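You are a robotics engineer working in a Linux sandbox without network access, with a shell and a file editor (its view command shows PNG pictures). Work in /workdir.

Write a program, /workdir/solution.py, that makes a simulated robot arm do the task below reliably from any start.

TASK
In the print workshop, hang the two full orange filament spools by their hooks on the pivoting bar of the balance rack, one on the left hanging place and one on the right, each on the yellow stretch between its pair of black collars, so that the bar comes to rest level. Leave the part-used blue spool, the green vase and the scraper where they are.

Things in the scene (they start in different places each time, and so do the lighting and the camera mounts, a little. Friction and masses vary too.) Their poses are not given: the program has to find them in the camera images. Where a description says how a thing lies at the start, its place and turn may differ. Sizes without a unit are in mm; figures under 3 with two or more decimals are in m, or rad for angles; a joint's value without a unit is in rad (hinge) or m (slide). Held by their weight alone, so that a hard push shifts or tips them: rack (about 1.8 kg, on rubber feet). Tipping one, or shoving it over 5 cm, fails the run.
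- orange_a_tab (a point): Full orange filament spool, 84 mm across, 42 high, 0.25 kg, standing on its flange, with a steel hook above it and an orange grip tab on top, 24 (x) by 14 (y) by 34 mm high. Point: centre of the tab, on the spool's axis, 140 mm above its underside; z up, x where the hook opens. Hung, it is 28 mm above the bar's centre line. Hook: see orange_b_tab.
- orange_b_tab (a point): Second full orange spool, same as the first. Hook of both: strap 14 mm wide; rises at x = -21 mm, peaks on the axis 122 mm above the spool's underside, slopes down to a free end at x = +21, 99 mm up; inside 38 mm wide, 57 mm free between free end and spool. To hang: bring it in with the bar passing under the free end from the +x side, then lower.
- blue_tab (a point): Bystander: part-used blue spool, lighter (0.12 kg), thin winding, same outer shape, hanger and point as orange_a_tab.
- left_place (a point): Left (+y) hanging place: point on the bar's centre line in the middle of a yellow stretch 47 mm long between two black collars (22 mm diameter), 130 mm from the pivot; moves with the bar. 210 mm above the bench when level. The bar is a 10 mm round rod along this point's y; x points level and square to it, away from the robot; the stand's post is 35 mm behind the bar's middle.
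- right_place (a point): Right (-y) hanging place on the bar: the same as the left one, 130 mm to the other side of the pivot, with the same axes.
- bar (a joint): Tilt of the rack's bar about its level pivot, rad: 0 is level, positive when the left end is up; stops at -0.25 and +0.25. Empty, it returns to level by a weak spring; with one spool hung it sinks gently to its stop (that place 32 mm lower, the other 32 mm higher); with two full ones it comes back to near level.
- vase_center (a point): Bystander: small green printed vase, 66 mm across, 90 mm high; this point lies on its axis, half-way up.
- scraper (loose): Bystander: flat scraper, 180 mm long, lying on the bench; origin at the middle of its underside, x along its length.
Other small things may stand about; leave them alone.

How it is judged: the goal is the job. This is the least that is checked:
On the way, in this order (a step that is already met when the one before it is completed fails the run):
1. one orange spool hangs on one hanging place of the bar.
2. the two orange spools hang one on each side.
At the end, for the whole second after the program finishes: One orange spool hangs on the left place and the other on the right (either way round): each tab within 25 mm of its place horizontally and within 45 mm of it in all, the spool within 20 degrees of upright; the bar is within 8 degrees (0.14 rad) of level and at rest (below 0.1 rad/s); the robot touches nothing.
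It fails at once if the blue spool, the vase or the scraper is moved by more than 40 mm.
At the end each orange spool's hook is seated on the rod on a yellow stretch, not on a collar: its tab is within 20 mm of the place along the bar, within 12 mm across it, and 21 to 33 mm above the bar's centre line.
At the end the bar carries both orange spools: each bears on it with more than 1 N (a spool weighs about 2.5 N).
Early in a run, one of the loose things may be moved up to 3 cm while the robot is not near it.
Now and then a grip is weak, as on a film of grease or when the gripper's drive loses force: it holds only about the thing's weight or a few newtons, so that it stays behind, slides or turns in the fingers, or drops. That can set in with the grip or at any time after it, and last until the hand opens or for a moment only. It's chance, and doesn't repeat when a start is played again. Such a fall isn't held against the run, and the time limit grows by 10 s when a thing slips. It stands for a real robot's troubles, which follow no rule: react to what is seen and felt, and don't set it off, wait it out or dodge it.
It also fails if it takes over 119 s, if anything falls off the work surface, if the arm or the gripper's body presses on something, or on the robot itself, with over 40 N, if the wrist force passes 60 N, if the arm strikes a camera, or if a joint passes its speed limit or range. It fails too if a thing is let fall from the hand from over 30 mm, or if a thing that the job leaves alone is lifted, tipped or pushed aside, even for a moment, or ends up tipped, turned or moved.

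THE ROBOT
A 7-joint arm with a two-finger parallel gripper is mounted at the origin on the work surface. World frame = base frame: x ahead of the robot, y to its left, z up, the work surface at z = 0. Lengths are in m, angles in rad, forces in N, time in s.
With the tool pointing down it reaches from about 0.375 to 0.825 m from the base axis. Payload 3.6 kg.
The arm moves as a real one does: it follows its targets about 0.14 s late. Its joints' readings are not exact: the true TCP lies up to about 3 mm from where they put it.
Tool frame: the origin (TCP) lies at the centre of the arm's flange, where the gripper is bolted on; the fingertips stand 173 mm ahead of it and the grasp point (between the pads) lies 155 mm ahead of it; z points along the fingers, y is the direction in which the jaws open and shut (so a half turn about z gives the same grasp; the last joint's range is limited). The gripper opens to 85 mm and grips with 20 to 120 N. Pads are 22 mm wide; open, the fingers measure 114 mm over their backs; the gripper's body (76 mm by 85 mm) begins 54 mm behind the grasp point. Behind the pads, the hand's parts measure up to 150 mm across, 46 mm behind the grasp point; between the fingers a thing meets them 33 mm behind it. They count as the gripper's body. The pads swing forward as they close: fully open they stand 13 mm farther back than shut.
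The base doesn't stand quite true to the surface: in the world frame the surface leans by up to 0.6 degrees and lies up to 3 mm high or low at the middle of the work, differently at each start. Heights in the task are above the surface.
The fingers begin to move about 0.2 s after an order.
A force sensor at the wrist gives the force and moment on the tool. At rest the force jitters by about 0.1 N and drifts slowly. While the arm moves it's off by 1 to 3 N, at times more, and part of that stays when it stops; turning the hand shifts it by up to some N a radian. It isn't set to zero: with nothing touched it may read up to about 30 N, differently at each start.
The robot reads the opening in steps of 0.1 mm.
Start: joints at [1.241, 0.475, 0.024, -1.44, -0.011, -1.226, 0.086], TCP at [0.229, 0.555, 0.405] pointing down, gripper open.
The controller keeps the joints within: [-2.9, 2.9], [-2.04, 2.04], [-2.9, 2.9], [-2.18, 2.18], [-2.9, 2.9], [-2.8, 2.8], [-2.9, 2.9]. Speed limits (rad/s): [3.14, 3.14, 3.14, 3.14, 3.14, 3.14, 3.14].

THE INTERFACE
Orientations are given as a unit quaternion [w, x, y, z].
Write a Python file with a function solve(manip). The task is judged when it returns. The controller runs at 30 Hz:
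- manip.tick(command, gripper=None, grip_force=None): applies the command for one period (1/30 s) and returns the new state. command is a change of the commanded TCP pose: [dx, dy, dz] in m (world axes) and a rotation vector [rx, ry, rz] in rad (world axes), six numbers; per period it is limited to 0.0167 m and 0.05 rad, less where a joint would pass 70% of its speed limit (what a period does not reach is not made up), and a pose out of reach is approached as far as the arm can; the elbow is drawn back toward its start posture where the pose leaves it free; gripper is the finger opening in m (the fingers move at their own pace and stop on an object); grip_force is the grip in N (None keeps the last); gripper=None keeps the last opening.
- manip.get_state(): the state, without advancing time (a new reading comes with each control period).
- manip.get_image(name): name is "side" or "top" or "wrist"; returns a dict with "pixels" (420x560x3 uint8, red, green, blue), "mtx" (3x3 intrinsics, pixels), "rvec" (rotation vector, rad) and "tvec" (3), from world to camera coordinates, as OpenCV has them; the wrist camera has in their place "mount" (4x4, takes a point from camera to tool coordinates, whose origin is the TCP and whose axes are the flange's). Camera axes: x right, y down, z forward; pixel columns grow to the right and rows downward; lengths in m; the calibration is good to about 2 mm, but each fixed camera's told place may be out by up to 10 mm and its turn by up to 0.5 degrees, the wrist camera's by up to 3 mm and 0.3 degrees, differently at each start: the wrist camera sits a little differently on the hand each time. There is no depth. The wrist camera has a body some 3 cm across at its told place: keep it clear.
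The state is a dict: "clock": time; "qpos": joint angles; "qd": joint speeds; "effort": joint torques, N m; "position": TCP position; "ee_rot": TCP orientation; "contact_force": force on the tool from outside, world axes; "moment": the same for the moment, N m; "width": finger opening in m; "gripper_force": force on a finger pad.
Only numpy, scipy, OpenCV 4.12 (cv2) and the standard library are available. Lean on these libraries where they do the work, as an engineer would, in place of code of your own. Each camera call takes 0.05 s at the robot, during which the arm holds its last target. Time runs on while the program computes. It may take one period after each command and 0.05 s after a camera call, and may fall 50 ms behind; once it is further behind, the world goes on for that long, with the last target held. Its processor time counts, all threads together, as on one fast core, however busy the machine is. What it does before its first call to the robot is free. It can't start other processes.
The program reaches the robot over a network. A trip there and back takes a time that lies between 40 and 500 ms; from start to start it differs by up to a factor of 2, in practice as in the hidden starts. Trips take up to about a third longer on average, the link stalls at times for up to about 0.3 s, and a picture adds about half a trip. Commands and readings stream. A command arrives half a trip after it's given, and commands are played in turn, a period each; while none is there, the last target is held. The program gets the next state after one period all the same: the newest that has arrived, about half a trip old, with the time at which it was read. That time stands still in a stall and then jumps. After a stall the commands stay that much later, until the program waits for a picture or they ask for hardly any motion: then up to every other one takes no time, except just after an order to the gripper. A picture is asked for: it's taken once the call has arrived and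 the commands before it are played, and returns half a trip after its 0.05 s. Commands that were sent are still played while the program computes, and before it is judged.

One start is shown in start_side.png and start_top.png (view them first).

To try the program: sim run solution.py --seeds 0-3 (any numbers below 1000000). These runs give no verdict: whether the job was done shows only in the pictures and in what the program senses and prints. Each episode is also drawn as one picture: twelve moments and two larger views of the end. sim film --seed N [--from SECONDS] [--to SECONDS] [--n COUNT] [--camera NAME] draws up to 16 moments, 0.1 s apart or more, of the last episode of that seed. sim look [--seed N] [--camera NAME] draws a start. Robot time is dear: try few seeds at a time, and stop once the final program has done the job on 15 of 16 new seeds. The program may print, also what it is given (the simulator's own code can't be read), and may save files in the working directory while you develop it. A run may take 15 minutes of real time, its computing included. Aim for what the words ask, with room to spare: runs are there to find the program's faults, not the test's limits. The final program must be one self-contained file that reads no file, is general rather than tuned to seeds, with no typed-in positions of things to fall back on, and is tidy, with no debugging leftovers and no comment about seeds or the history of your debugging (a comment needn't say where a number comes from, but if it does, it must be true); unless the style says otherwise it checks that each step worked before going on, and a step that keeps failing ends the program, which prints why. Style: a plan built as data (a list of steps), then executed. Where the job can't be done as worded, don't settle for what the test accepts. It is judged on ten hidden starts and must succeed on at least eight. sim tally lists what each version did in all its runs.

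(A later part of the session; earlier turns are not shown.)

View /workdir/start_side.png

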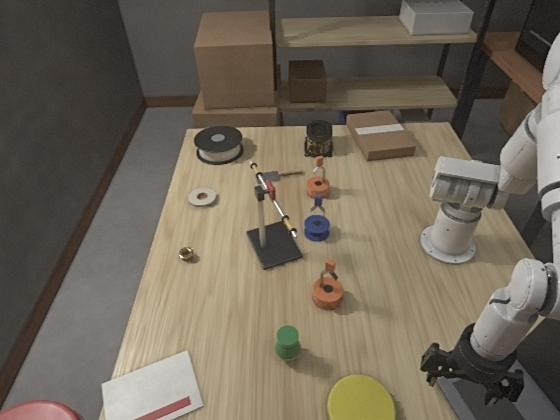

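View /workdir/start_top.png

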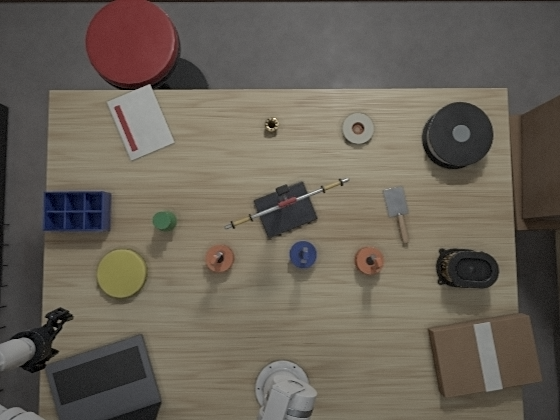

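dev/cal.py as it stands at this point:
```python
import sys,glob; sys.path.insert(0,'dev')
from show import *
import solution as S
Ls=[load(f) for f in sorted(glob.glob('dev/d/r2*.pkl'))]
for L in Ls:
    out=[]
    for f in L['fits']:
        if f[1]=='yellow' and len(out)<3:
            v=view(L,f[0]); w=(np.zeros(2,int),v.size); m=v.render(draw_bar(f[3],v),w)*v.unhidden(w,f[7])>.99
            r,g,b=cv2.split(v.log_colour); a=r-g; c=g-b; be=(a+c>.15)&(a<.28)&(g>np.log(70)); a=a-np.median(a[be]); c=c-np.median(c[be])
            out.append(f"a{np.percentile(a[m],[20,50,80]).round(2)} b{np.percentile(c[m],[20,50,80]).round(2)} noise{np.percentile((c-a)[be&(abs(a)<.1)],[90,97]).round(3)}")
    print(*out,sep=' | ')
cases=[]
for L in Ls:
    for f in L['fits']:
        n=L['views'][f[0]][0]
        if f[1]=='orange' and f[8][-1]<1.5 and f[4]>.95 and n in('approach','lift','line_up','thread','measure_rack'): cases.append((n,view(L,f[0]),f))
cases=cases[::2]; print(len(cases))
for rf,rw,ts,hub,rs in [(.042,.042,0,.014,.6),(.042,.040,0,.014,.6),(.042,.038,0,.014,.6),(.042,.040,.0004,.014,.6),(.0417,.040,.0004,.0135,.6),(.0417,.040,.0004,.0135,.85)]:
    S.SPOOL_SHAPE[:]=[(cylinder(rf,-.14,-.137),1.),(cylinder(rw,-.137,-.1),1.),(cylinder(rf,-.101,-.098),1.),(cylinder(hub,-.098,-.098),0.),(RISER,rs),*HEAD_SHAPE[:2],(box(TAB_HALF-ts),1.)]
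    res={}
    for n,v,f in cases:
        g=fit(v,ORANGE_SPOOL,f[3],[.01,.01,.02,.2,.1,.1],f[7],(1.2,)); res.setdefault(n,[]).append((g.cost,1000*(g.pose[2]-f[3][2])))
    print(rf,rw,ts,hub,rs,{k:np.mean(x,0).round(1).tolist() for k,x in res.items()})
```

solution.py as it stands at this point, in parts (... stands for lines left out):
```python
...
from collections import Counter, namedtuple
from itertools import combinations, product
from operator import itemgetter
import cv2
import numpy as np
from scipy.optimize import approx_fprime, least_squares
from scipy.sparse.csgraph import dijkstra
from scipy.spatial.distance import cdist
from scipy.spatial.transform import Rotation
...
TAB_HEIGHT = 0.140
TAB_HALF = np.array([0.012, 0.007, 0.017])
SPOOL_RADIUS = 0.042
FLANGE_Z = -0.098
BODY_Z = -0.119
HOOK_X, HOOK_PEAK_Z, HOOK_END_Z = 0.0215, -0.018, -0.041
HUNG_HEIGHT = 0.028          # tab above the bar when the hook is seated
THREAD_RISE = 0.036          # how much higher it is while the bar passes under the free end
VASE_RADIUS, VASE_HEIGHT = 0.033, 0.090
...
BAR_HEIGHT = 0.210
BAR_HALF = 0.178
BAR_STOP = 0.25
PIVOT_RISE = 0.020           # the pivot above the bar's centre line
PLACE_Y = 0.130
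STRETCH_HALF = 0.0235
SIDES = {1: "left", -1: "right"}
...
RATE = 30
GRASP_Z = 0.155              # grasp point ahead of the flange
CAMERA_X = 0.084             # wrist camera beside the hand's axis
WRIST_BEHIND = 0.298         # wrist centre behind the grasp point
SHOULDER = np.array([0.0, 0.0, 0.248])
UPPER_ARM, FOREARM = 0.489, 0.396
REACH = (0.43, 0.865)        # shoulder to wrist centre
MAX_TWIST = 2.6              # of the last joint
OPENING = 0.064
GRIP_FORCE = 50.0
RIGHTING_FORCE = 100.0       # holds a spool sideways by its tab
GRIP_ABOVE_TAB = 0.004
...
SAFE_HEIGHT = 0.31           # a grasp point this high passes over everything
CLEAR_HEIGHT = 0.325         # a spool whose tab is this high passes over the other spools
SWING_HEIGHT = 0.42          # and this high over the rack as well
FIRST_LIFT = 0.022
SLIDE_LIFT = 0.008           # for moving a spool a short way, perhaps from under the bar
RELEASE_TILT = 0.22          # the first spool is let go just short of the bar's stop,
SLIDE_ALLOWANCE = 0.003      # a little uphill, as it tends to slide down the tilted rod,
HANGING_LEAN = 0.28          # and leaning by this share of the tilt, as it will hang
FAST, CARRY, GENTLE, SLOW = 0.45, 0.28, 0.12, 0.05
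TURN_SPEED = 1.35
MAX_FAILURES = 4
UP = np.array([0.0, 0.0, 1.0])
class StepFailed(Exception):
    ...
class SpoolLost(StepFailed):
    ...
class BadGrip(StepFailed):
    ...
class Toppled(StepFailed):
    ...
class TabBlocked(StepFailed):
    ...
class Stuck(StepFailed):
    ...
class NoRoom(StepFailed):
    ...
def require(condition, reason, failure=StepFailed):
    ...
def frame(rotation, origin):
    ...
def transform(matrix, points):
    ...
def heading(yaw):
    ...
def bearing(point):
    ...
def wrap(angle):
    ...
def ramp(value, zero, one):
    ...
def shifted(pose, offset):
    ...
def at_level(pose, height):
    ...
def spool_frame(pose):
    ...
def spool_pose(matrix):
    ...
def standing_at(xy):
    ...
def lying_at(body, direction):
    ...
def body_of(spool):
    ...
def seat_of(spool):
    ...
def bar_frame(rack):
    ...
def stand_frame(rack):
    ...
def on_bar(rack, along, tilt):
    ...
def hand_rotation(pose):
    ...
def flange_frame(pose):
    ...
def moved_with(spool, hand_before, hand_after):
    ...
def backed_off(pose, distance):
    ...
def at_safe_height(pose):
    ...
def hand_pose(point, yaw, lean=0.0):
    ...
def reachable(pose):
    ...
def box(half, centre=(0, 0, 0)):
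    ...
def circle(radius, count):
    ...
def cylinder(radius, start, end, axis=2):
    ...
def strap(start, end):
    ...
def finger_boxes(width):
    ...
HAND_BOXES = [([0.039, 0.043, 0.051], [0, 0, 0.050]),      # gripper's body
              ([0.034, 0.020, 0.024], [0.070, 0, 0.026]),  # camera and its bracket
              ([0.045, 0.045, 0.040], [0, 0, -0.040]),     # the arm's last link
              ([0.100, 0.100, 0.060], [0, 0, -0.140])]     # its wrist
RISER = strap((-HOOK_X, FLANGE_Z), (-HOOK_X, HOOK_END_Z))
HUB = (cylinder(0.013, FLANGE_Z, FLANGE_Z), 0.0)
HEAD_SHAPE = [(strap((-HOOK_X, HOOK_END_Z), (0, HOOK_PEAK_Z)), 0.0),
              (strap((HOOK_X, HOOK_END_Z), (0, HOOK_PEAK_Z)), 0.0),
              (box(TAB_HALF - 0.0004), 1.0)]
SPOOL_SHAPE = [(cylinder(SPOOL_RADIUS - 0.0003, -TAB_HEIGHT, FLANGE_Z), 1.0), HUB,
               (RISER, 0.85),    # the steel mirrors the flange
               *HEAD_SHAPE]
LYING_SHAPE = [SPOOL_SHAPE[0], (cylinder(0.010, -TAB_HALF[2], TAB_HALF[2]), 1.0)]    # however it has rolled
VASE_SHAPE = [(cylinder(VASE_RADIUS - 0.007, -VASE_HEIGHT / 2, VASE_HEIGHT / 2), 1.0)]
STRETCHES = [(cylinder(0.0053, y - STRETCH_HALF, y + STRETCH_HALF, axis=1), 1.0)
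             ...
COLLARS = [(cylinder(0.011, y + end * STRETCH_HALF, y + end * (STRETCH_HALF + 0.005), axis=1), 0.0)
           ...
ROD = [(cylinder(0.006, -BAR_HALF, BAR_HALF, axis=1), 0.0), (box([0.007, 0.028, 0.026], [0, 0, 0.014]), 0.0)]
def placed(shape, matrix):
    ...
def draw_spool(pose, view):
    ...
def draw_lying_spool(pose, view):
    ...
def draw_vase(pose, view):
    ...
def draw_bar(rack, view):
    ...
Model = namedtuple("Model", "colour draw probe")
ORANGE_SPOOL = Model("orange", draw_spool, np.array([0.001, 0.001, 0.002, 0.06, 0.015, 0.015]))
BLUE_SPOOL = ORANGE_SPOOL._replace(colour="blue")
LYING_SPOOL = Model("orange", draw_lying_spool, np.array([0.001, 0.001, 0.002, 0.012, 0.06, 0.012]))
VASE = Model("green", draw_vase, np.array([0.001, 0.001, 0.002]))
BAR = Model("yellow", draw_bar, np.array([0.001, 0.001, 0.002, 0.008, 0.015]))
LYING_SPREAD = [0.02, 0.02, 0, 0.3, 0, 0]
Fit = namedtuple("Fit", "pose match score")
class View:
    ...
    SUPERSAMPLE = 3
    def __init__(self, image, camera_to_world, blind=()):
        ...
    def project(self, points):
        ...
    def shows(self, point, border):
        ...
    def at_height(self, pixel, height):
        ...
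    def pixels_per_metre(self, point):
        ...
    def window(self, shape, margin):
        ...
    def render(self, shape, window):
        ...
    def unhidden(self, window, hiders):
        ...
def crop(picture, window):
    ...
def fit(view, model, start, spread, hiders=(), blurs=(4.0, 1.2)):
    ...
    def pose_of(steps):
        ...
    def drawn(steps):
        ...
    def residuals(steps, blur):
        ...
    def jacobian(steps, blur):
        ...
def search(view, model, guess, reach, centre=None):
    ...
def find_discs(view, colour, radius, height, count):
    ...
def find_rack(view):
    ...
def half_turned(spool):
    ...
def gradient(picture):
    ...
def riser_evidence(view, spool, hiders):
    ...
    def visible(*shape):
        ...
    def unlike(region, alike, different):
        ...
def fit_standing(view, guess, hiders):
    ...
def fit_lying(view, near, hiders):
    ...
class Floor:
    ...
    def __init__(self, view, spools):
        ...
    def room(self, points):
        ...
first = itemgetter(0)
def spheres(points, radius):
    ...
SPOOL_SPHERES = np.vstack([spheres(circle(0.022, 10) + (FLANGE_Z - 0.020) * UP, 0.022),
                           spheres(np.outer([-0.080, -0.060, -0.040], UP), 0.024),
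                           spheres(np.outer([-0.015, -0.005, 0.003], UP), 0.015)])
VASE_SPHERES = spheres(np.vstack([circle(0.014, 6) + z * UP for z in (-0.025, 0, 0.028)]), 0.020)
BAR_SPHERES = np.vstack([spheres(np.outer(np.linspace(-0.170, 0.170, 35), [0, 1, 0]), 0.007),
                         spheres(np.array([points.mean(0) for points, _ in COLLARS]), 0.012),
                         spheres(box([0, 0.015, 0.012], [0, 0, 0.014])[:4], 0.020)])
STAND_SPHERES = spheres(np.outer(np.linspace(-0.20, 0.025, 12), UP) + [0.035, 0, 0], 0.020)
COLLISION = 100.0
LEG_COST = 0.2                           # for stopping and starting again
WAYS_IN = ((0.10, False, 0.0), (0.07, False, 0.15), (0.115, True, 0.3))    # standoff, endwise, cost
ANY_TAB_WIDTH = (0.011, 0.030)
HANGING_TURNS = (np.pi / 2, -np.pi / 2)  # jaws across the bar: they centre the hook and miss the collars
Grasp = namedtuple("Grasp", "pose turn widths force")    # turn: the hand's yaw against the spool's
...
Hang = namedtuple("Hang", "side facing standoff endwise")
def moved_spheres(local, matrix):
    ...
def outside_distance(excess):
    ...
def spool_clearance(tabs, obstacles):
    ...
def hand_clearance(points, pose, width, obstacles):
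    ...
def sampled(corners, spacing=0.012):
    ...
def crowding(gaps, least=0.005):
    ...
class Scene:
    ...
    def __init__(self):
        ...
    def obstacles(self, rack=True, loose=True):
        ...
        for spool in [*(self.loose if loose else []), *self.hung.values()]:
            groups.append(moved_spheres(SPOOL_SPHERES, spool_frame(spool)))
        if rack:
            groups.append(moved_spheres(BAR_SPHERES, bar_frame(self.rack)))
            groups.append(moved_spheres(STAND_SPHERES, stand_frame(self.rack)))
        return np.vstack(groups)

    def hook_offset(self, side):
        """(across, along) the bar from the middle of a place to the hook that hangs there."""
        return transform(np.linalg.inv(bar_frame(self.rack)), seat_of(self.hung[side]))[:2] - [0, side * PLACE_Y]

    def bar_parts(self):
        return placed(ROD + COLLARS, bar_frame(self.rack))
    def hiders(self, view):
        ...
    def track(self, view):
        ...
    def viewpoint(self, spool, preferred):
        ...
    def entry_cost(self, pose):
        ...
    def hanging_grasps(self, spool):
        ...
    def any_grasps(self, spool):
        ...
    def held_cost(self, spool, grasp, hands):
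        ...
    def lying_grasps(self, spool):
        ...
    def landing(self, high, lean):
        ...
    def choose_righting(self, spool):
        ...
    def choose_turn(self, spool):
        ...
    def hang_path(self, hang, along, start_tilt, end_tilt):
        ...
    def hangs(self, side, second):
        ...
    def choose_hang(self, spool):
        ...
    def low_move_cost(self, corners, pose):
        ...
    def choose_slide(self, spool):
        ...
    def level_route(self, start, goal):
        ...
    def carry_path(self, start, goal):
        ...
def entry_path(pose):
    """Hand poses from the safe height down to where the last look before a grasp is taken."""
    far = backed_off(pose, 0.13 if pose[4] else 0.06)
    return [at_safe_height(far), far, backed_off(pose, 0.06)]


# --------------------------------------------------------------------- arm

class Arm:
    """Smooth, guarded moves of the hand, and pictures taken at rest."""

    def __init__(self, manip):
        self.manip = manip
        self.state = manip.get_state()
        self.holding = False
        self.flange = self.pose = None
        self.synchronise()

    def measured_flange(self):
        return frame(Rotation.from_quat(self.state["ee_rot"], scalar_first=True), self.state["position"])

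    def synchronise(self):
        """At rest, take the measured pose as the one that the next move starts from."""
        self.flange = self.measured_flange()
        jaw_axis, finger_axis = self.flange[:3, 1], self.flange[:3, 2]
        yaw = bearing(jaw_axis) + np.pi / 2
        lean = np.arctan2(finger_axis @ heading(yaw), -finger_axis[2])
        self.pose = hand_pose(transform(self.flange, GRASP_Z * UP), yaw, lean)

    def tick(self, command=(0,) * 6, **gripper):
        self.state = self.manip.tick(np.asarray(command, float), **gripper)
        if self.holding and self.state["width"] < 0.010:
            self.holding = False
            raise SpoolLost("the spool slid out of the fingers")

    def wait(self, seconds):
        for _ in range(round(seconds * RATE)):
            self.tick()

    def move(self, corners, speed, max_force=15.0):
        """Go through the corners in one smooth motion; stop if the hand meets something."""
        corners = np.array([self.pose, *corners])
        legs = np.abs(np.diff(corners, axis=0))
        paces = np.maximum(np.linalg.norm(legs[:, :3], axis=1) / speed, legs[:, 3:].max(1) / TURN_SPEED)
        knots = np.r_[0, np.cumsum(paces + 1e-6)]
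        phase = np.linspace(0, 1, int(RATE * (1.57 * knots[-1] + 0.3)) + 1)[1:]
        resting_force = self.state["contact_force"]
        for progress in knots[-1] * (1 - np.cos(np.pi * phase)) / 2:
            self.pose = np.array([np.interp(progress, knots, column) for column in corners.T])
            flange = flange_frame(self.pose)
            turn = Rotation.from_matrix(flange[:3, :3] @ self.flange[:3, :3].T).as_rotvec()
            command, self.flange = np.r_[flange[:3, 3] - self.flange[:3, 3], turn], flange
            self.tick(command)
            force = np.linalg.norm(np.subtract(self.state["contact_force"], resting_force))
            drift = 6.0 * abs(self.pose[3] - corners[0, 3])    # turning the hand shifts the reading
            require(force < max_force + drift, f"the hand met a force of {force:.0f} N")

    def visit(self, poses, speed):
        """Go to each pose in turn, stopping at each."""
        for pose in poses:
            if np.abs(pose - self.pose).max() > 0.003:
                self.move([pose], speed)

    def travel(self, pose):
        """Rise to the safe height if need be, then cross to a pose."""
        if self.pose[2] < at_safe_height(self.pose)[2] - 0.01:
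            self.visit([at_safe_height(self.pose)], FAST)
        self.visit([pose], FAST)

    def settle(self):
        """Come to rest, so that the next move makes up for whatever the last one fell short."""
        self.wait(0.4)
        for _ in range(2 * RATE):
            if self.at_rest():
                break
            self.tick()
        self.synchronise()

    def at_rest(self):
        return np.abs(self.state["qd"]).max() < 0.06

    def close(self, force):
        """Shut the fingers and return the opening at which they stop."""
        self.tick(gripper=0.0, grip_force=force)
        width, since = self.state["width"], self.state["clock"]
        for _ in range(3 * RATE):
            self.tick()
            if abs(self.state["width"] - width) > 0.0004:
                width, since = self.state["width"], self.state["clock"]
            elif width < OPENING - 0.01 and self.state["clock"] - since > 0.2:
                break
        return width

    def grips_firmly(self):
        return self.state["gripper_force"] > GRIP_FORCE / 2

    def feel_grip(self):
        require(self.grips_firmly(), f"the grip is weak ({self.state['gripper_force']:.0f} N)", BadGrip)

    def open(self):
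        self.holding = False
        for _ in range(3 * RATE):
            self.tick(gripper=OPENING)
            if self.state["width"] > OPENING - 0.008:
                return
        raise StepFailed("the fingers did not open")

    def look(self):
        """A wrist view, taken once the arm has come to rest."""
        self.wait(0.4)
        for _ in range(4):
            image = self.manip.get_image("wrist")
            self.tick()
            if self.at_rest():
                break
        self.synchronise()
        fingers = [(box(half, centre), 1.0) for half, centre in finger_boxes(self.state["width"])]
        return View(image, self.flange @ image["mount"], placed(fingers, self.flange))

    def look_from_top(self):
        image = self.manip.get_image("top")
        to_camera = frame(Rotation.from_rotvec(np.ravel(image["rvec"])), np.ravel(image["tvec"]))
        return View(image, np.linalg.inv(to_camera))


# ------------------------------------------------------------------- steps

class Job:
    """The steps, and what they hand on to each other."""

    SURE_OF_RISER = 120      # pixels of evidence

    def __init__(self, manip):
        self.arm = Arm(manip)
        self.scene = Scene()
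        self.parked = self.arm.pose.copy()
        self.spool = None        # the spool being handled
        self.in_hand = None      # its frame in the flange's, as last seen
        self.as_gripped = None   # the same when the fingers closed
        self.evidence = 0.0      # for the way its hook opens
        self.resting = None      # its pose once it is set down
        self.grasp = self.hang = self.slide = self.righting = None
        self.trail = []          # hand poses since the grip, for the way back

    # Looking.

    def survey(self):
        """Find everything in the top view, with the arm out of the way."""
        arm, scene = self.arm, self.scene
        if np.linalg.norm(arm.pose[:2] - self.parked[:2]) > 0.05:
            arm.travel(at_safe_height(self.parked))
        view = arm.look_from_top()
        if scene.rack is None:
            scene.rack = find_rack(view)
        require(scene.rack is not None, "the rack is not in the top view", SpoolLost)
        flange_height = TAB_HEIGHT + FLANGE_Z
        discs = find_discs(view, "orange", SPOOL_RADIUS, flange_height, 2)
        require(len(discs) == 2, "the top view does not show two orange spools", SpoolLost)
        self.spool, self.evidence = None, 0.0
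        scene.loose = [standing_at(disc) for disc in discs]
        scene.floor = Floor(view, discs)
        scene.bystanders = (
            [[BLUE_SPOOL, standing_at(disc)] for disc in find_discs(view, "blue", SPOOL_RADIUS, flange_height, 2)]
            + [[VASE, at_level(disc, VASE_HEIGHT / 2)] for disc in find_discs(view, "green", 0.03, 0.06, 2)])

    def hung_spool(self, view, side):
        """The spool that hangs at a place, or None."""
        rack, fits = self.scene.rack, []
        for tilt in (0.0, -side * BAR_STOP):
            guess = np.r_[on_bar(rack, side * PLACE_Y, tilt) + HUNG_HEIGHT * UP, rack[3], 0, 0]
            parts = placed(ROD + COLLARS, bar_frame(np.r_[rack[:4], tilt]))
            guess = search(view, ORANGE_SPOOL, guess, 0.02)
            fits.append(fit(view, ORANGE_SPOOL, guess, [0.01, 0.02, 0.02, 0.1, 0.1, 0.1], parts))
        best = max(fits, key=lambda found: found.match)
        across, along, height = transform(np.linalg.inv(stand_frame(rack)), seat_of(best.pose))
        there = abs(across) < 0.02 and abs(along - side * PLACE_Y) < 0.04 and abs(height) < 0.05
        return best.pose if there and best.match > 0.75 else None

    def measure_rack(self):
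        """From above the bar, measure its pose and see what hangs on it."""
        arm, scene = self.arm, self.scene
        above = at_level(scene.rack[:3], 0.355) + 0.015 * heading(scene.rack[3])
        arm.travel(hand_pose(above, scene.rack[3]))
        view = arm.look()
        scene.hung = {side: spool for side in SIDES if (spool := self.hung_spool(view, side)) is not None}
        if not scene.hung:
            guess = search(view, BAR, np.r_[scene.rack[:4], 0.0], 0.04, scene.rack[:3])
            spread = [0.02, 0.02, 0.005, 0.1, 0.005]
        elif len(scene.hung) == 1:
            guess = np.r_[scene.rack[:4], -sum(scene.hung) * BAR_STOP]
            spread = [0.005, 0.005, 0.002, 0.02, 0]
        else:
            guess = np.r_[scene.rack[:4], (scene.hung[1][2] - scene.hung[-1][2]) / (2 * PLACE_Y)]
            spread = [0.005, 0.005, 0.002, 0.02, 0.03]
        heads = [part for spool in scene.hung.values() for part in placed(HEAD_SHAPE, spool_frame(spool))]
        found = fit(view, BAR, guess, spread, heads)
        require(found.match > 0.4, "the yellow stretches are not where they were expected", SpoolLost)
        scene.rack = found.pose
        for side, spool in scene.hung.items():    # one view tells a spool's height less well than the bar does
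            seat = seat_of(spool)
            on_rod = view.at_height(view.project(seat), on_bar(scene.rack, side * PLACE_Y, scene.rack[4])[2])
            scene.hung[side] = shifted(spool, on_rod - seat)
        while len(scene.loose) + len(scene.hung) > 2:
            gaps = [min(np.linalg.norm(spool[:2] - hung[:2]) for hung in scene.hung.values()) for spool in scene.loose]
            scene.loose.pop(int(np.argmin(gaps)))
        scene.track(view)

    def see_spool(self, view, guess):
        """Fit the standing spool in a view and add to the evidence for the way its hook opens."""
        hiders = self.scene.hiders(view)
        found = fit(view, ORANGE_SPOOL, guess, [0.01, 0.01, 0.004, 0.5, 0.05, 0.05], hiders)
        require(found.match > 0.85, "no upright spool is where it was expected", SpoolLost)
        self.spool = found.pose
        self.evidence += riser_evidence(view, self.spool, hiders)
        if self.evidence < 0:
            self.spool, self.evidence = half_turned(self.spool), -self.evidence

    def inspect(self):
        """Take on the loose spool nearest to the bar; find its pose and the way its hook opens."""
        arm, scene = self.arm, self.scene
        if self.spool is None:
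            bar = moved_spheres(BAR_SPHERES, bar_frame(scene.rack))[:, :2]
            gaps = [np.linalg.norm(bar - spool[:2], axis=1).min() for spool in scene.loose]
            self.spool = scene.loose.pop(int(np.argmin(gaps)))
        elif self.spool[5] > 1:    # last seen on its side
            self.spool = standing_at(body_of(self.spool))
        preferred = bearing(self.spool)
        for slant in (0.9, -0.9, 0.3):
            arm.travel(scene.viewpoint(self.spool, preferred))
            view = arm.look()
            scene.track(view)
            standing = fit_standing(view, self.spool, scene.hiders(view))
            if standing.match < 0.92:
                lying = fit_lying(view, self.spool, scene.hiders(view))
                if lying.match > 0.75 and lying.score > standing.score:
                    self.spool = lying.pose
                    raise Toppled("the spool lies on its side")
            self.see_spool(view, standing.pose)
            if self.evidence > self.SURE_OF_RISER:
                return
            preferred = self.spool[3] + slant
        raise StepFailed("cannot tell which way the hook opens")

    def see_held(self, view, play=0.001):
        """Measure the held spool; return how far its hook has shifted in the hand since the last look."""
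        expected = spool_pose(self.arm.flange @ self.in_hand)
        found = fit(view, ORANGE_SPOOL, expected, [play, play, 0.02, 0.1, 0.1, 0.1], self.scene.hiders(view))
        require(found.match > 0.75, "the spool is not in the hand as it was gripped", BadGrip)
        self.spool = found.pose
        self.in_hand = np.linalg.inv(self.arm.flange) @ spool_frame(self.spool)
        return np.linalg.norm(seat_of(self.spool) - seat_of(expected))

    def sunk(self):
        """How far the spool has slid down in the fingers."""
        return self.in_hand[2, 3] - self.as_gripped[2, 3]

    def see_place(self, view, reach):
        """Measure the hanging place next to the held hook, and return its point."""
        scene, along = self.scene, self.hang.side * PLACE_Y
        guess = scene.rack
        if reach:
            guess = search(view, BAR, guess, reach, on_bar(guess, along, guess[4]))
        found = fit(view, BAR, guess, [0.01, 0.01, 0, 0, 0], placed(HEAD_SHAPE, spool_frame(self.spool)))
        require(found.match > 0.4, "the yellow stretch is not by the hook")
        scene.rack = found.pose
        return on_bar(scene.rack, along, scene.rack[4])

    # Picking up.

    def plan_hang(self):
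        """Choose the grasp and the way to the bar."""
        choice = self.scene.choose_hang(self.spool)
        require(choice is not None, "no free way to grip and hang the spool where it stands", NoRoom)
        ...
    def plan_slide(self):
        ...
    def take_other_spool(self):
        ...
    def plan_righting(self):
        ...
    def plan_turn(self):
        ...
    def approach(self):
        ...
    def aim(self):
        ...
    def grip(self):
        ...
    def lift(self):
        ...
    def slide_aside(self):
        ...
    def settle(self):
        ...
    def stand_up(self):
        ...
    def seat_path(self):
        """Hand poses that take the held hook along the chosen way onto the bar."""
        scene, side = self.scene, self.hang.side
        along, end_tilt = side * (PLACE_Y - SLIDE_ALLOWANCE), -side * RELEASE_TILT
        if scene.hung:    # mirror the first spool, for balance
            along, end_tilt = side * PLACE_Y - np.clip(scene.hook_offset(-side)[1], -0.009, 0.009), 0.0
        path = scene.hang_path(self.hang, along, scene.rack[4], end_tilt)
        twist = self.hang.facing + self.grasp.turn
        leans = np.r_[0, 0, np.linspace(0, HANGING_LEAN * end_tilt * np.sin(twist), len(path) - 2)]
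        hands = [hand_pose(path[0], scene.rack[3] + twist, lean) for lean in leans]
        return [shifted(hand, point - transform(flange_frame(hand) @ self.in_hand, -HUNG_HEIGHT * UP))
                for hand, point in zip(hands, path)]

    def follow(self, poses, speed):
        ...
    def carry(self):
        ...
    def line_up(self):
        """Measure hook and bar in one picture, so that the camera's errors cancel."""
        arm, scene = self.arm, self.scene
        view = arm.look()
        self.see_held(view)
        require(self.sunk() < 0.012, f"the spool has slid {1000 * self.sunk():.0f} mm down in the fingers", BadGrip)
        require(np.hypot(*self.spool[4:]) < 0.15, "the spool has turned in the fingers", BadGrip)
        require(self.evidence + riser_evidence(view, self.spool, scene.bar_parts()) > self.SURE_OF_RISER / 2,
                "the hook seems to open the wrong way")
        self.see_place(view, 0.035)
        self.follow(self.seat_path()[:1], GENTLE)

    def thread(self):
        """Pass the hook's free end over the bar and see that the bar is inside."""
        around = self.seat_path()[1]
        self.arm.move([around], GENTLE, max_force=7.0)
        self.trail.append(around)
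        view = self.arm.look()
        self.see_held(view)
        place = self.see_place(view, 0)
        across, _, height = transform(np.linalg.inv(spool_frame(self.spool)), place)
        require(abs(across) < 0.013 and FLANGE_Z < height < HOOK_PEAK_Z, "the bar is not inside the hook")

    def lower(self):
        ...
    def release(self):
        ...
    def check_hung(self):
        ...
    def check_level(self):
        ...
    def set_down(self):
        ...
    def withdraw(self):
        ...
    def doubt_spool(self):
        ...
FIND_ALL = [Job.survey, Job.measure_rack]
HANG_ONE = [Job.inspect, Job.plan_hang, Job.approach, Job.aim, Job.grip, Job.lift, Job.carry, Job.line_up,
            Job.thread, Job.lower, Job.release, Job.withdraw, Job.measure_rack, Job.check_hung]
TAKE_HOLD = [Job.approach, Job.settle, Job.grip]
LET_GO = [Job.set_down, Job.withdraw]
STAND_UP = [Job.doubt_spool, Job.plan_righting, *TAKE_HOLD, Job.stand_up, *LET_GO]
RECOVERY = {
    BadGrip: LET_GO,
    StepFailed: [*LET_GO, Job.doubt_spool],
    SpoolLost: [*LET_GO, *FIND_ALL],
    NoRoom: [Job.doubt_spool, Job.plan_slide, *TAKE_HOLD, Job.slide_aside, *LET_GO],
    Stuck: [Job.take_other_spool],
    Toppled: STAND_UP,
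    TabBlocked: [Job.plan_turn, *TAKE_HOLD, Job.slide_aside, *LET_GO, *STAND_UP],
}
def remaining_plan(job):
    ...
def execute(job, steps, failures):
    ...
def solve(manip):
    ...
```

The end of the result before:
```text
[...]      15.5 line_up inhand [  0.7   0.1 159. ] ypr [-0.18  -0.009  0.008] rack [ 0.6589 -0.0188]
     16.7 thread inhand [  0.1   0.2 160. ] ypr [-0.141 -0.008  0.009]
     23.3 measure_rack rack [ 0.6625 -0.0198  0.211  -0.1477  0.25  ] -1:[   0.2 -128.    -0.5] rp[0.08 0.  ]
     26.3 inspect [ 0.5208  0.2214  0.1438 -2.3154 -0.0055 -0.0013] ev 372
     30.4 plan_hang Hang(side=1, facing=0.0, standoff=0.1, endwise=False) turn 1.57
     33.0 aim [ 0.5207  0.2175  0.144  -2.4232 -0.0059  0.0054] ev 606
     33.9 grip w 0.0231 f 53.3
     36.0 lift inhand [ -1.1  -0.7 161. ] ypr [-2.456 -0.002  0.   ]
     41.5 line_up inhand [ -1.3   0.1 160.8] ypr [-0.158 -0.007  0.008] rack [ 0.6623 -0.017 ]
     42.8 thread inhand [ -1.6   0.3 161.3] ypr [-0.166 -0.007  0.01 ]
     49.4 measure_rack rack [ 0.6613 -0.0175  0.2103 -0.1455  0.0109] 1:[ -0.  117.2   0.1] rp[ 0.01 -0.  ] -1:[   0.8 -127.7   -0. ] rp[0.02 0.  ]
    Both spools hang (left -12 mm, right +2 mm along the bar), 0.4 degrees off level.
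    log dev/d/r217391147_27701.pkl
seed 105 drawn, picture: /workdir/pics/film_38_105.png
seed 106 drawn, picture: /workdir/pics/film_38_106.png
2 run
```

```bash
cd /workdir && cat dev/show.py; python3 - <<'EOF'
import pickle,numpy as np
np.set_printoptions(precision=4,suppress=True,linewidth=170)
for f in ['dev/d/r217390257_70754.pkl','dev/d/r217391147_27701.pkl']:
    L=pickle.load(open(f,'rb')); print(f)
    for x in L['fits']:
        if x[1]=='yellow': print(x[0],L['views'][x[0]][0],x[2],x[3],round(x[4],2))
EOF
```

```text
import sys,pickle; sys.path.insert(0,'.')
from solution import *
np.set_printoptions(precision=4,suppress=True,linewidth=170)
MOD={'orange':ORANGE_SPOOL,'blue':BLUE_SPOOL,'green':VASE,'yellow':BAR}
def load(f): return pickle.load(open(f,'rb'))
def view(L,i):
    n,im,T,b=L['views'][i]; v=View(im,T,b); v.px=im['pixels']; return v
def over(v,shapes,S=1.0):
    im=cv2.resize(v.px[...,::-1],None,fx=S,fy=S,interpolation=cv2.INTER_CUBIC)
    for p,_ in shapes: cv2.polylines(im,[cv2.convexHull(np.round(((v.project(p)+.5)*S-.5)*8).astype(np.int32))],True,(255,255,0),1,cv2.LINE_AA,3)
    return im
def sheet(ts,cols,name='m.png'):
    while len(ts)%cols: ts.append(ts[0]*0)
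    cv2.imwrite(name,np.vstack([np.hstack(ts[k:k+cols]) for k in range(0,len(ts),cols)]))
def forces(L,names,every=3):
    for n,s,p in L['states'][::every]:
        if n in names: print(n,round(s['clock'],2),np.array(s['position']),np.round(s['contact_force'],1),np.round(s['moment'],2),round(s['width'],4),round(s['gripper_force'],1))
if __name__=='__main__':
    L=load(sys.argv[1]); idx=[int(a) for a in sys.argv[3:]] or range(1,len(L['views'])); S=float(sys.argv[2]); ts=[]
    for i in idx:
        v=view(L,i); fs=[f for f in L['fits'] if f[0]==i and (f[8][-1]<2 or f[1] in('blue','green'))]
        for f in fs: print(i,L['views'][i][0],f[1],f[3],round(f[4],2),round(f[5],1))
        im=over(v,[p for f in fs for p in MOD[f[1]].draw(f[3],v)],S); cv2.putText(im,f"{i} {L['views'][i][0]}",(5,20),0,.7,(0,0,255),2); ts.append(im)
    sheet(ts,max(1,int(3.05/S)))
dev/d/r217390257_70754.pkl
1 measure_rack [ 0.666  -0.025   0.21   -0.0349  0.    ] [ 0.6665 -0.0244  0.2111 -0.0334 -0.0006] 0.98
5 line_up [ 0.6658 -0.0194  0.2111 -0.0334 -0.0006] [ 0.666  -0.0194  0.2111 -0.0334 -0.0006] 0.88
6 thread [ 0.666  -0.0194  0.2111 -0.0334 -0.0006] [ 0.6654 -0.0221  0.2111 -0.0334 -0.0006] 0.87
7 measure_rack [ 0.6654 -0.0221  0.2111 -0.0334  0.25  ] [ 0.666  -0.0263  0.2103 -0.0383  0.25  ] 0.92
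11 line_up [ 0.6697 -0.0203  0.2103 -0.0383  0.25  ] [ 0.6702 -0.0203  0.2103 -0.0383  0.25  ] 0.85
12 thread [ 0.6702 -0.0203  0.2103 -0.0383  0.25  ] [ 0.669  -0.0209  0.2103 -0.0383  0.25  ] 0.75
13 measure_rack [ 0.669  -0.0209  0.2103 -0.0383 -0.0176] [ 0.6653 -0.0236  0.2106 -0.0301 -0.0149] 0.93
14 check_level [ 0.6653 -0.0236  0.2106 -0.0301 -0.0153] [ 0.6655 -0.0231  0.2115 -0.0275 -0.0191] 0.89
dev/d/r217391147_27701.pkl
1 measure_rack [ 0.6588 -0.0166  0.21   -0.1745  0.    ] [ 0.6619 -0.0167  0.2114 -0.1415  0.0005] 0.98
5 line_up [ 0.6586 -0.0188  0.2114 -0.1415  0.0005] [ 0.6589 -0.0188  0.2114 -0.1415  0.0005] 0.91
6 thread [ 0.6589 -0.0188  0.2114 -0.1415  0.0005] [ 0.66   -0.0186  0.2114 -0.1415  0.0005] 0.83
7 measure_rack [ 0.66   -0.0186  0.2114 -0.1415  0.25  ] [ 0.6625 -0.0198  0.211  -0.1477  0.25  ] 0.99
12 line_up [ 0.662  -0.0172  0.211  -0.1477  0.25  ] [ 0.6623 -0.017   0.211  -0.1477  0.25  ] 0.93
13 thread [ 0.6623 -0.017   0.211  -0.1477  0.25  ] [ 0.6612 -0.0241  0.211  -0.1477  0.25  ] 0.81
14 measure_rack [ 0.6612 -0.0241  0.211  -0.1477  0.0143] [ 0.6613 -0.0175  0.2103 -0.1455  0.0109] 0.84
15 check_level [ 0.6613 -0.0175  0.2103 -0.1455  0.0215] [ 0.6623 -0.0192  0.2111 -0.1468  0.007 ] 0.84
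```

```bash
cd /workdir && cat > dev/z.py <<'EOF'
import sys; sys.path.insert(0,'dev')
from show import *
ts=[]
for f,idx in (('dev/d/r217390257_70754.pkl',(6,11,12)),('dev/d/r217391147_27701.pkl',(6,12,13))):
    L=load(f)
    for i in idx:
        v=view(L,i); fs=[x for x in L['fits'] if x[0]==i]
        im=over(v,[p for x in fs for p in MOD[x[1]].draw(x[3],v)],2)
        c=(v.project([x for x in fs if x[1]=='orange'][-1][3][:3])*2).astype(int)
        y0=min(max(c[1]-380,0),840-520); ts.append(im[y0:y0+520,c[0]-250:c[0]+250])
sheet(ts,3)
EOF
python3 dev/z.py
```

View /workdir/m.png

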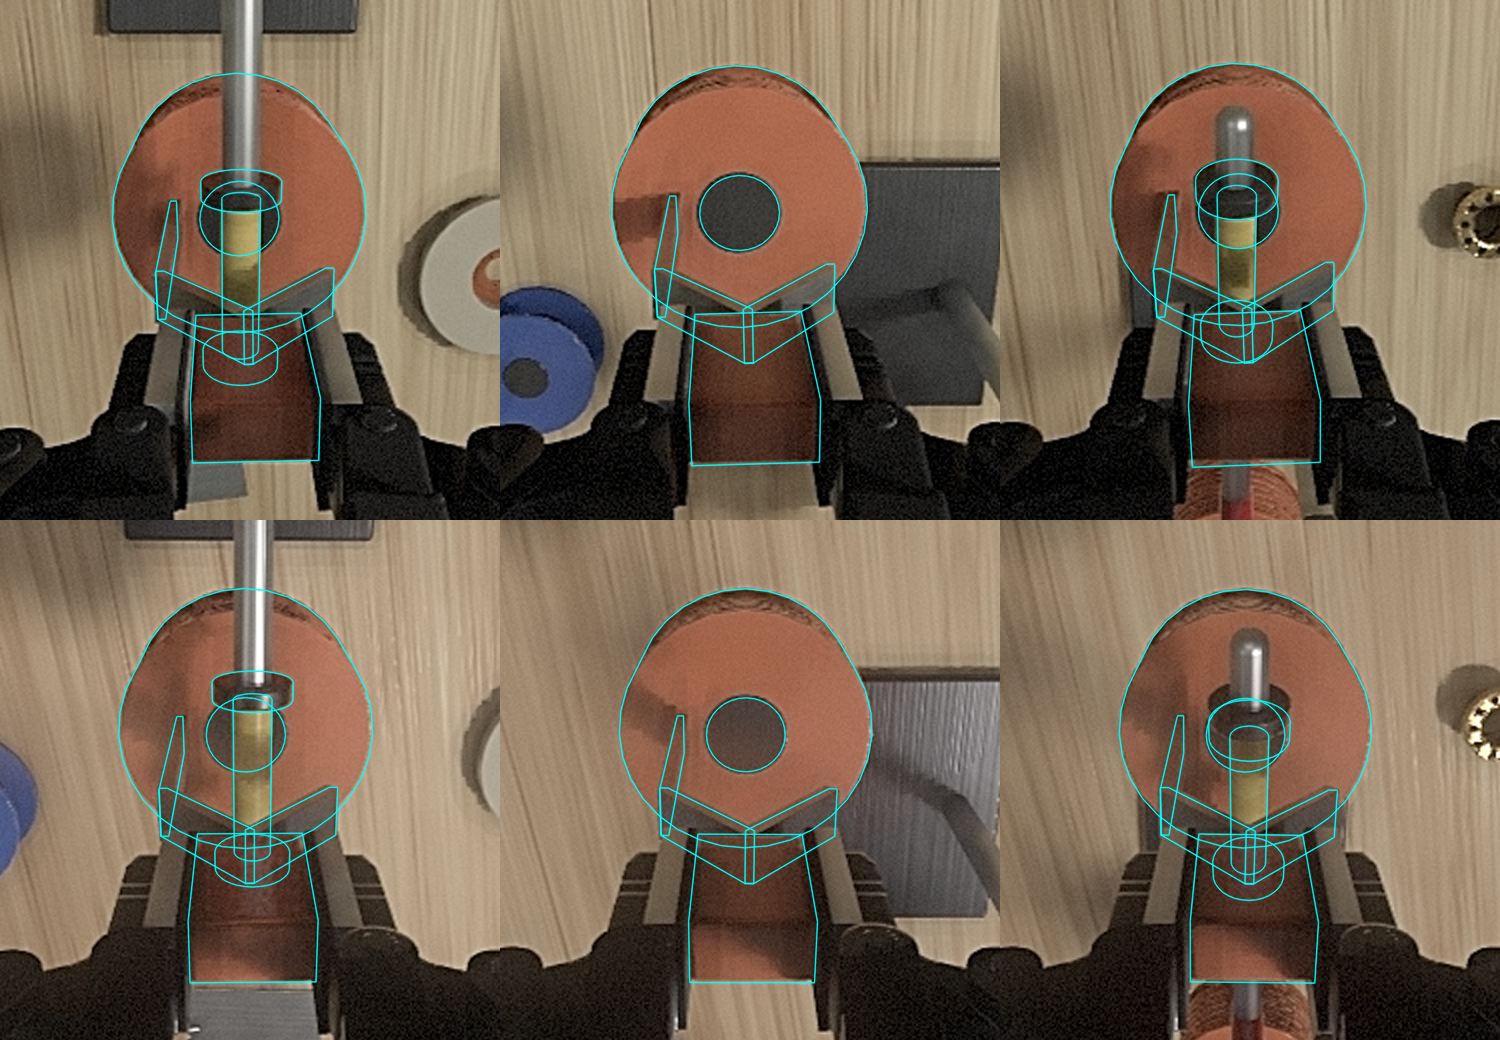

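```bash
cd /workdir && cat > dev/e10.py <<'EOF'
exec(open('dev/ed.py').read())
between('    def see_place(self, view, reach):','    # Picking up.','''    def see_place(self, view, threaded):
        """Measure the hanging place next to the held hook, and return its point."""
        scene, along = self.scene, self.hang.side * PLACE_Y
        guess = scene.rack
        if not threaded:
            guess = search(view, BAR, guess, 0.035, on_bar(guess, along, guess[4]))
        found = fit(view, BAR, guess, [0.01, 0.01, 0, 0, 0], placed(HEAD_SHAPE, spool_frame(self.spool)))
        require(found.match > 0.4, "the yellow stretch is not by the hook")
        shift = found.pose[:3] - scene.rack[:3]
        if threaded:    # the hook hides one end of the stretch, so only the shift across the bar is sure
            across = heading(scene.rack[3])
            shift = across * (shift @ across)
        scene.shift_rack(shift)
        return on_bar(scene.rack, along, scene.rack[4])

''')
rep("self.see_place(view, 0.035)","self.see_place(view, threaded=False)")
rep("self.see_place(view, 0)","self.see_place(view, threaded=True)")
rep('''    def hook_offset(self, side):''','''    def shift_rack(self, shift):
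        """Correct the place of the rack, and with it of what hangs on it."""
        self.rack = shifted(self.rack, shift)
        self.hung = {side: shifted(spool, shift) for side, spool in self.hung.items()}

    def hook_offset(self, side):''')
rep("-0.009, 0.009), 0.0","-0.006, 0.006), 0.0")
save()
EOF
python3 dev/e10.py && awk 'length>120{print FILENAME": "FNR}' solution.py; python3 -c "import solution"; md5sum solution.py; sim run solution.py --seeds 200-203
```

```text
421642f0a9f64298cb84bb3f2915ed0d  solution.py
seed 200: ran (51.11 s, 1.47 s of it while the program computed)
  peaks (forces smoothed over 0.04 s; joint_speed as a share of its limit): {'wrist_N': 8.44, 'joint_speed': 0.4}
  printed:
    Both spools hang (left +15 mm, right -6 mm along the bar), -0.2 degrees off level.
seed 201: ran (50.94 s, 1.48 s of it while the program computed)
  peaks (forces smoothed over 0.04 s; joint_speed as a share of its limit): {'wrist_N': 14.31, 'joint_speed': 0.44}
  printed:
    Both spools hang (left -2 mm, right +1 mm along the bar), -0.6 degrees off level.
seed 202: ran (76.38 s, 1.95 s of it while the program computed)
  peaks (forces smoothed over 0.04 s; joint_speed as a share of its limit): {'wrist_N': 4.36, 'joint_speed': 0.35}
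  printed:
    34.1 s, lift: the spool slipped 14 mm as it was lifted
    42.2 s, carry: the spool slid out of the fingers
    Both spools hang (left -3 mm, right +2 mm along the bar), -0.6 degrees off level.
seed 203: ran (52.53 s, 1.7 s of it while the program computed)
  peaks (forces smoothed over 0.04 s; joint_speed as a share of its limit): {'wrist_N': 10.19, 'joint_speed': 0.41}
  printed:
    Both spools hang (left -5 mm, right +6 mm along the bar), -0.6 degrees off level.
seed 200 drawn, picture: /workdir/pics/film_42_200.png
seed 201 drawn, picture: /workdir/pics/film_42_201.png
seed 202 drawn, picture: /workdir/pics/film_42_202.png
seed 203 drawn, picture: /workdir/pics/film_42_203.png
4 run
```

View /workdir/pics/film_42_202.png

```bash
cd /workdir && sim film --seed 202 --from 31 --to 46 --n 16 --camera side; cat > dev/ends.py <<'EOF'
import sys,cv2,numpy as np
rows=[]
for f in sys.argv[1:]:
    im=cv2.imread(f); first=im[0:225,0:300]; last=im[450:675,900:1200]
    rows.append(np.hstack([cv2.resize(first,(480,360)),cv2.resize(last,(480,360)),cv2.resize(im[675:1125,:600],(480,360))]))
cv2.imwrite('m.png',np.vstack(rows))
EOF
python3 dev/ends.py pics/film_42_20{0,1,3}.png
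```

View /workdir/m.png

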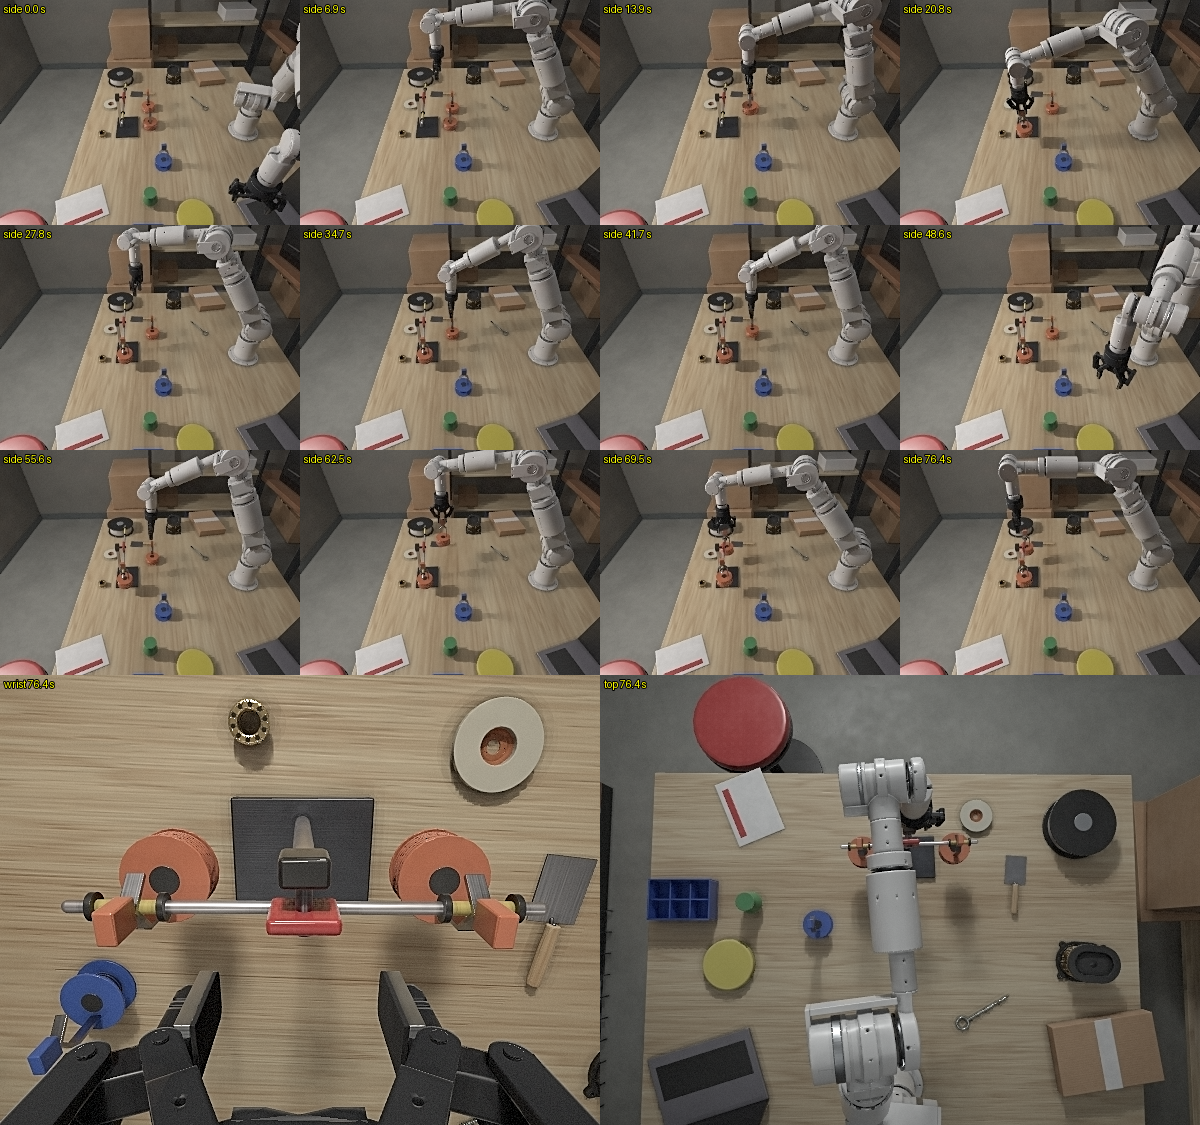

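```text
picture: /workdir/pics/part_6_202.png
```

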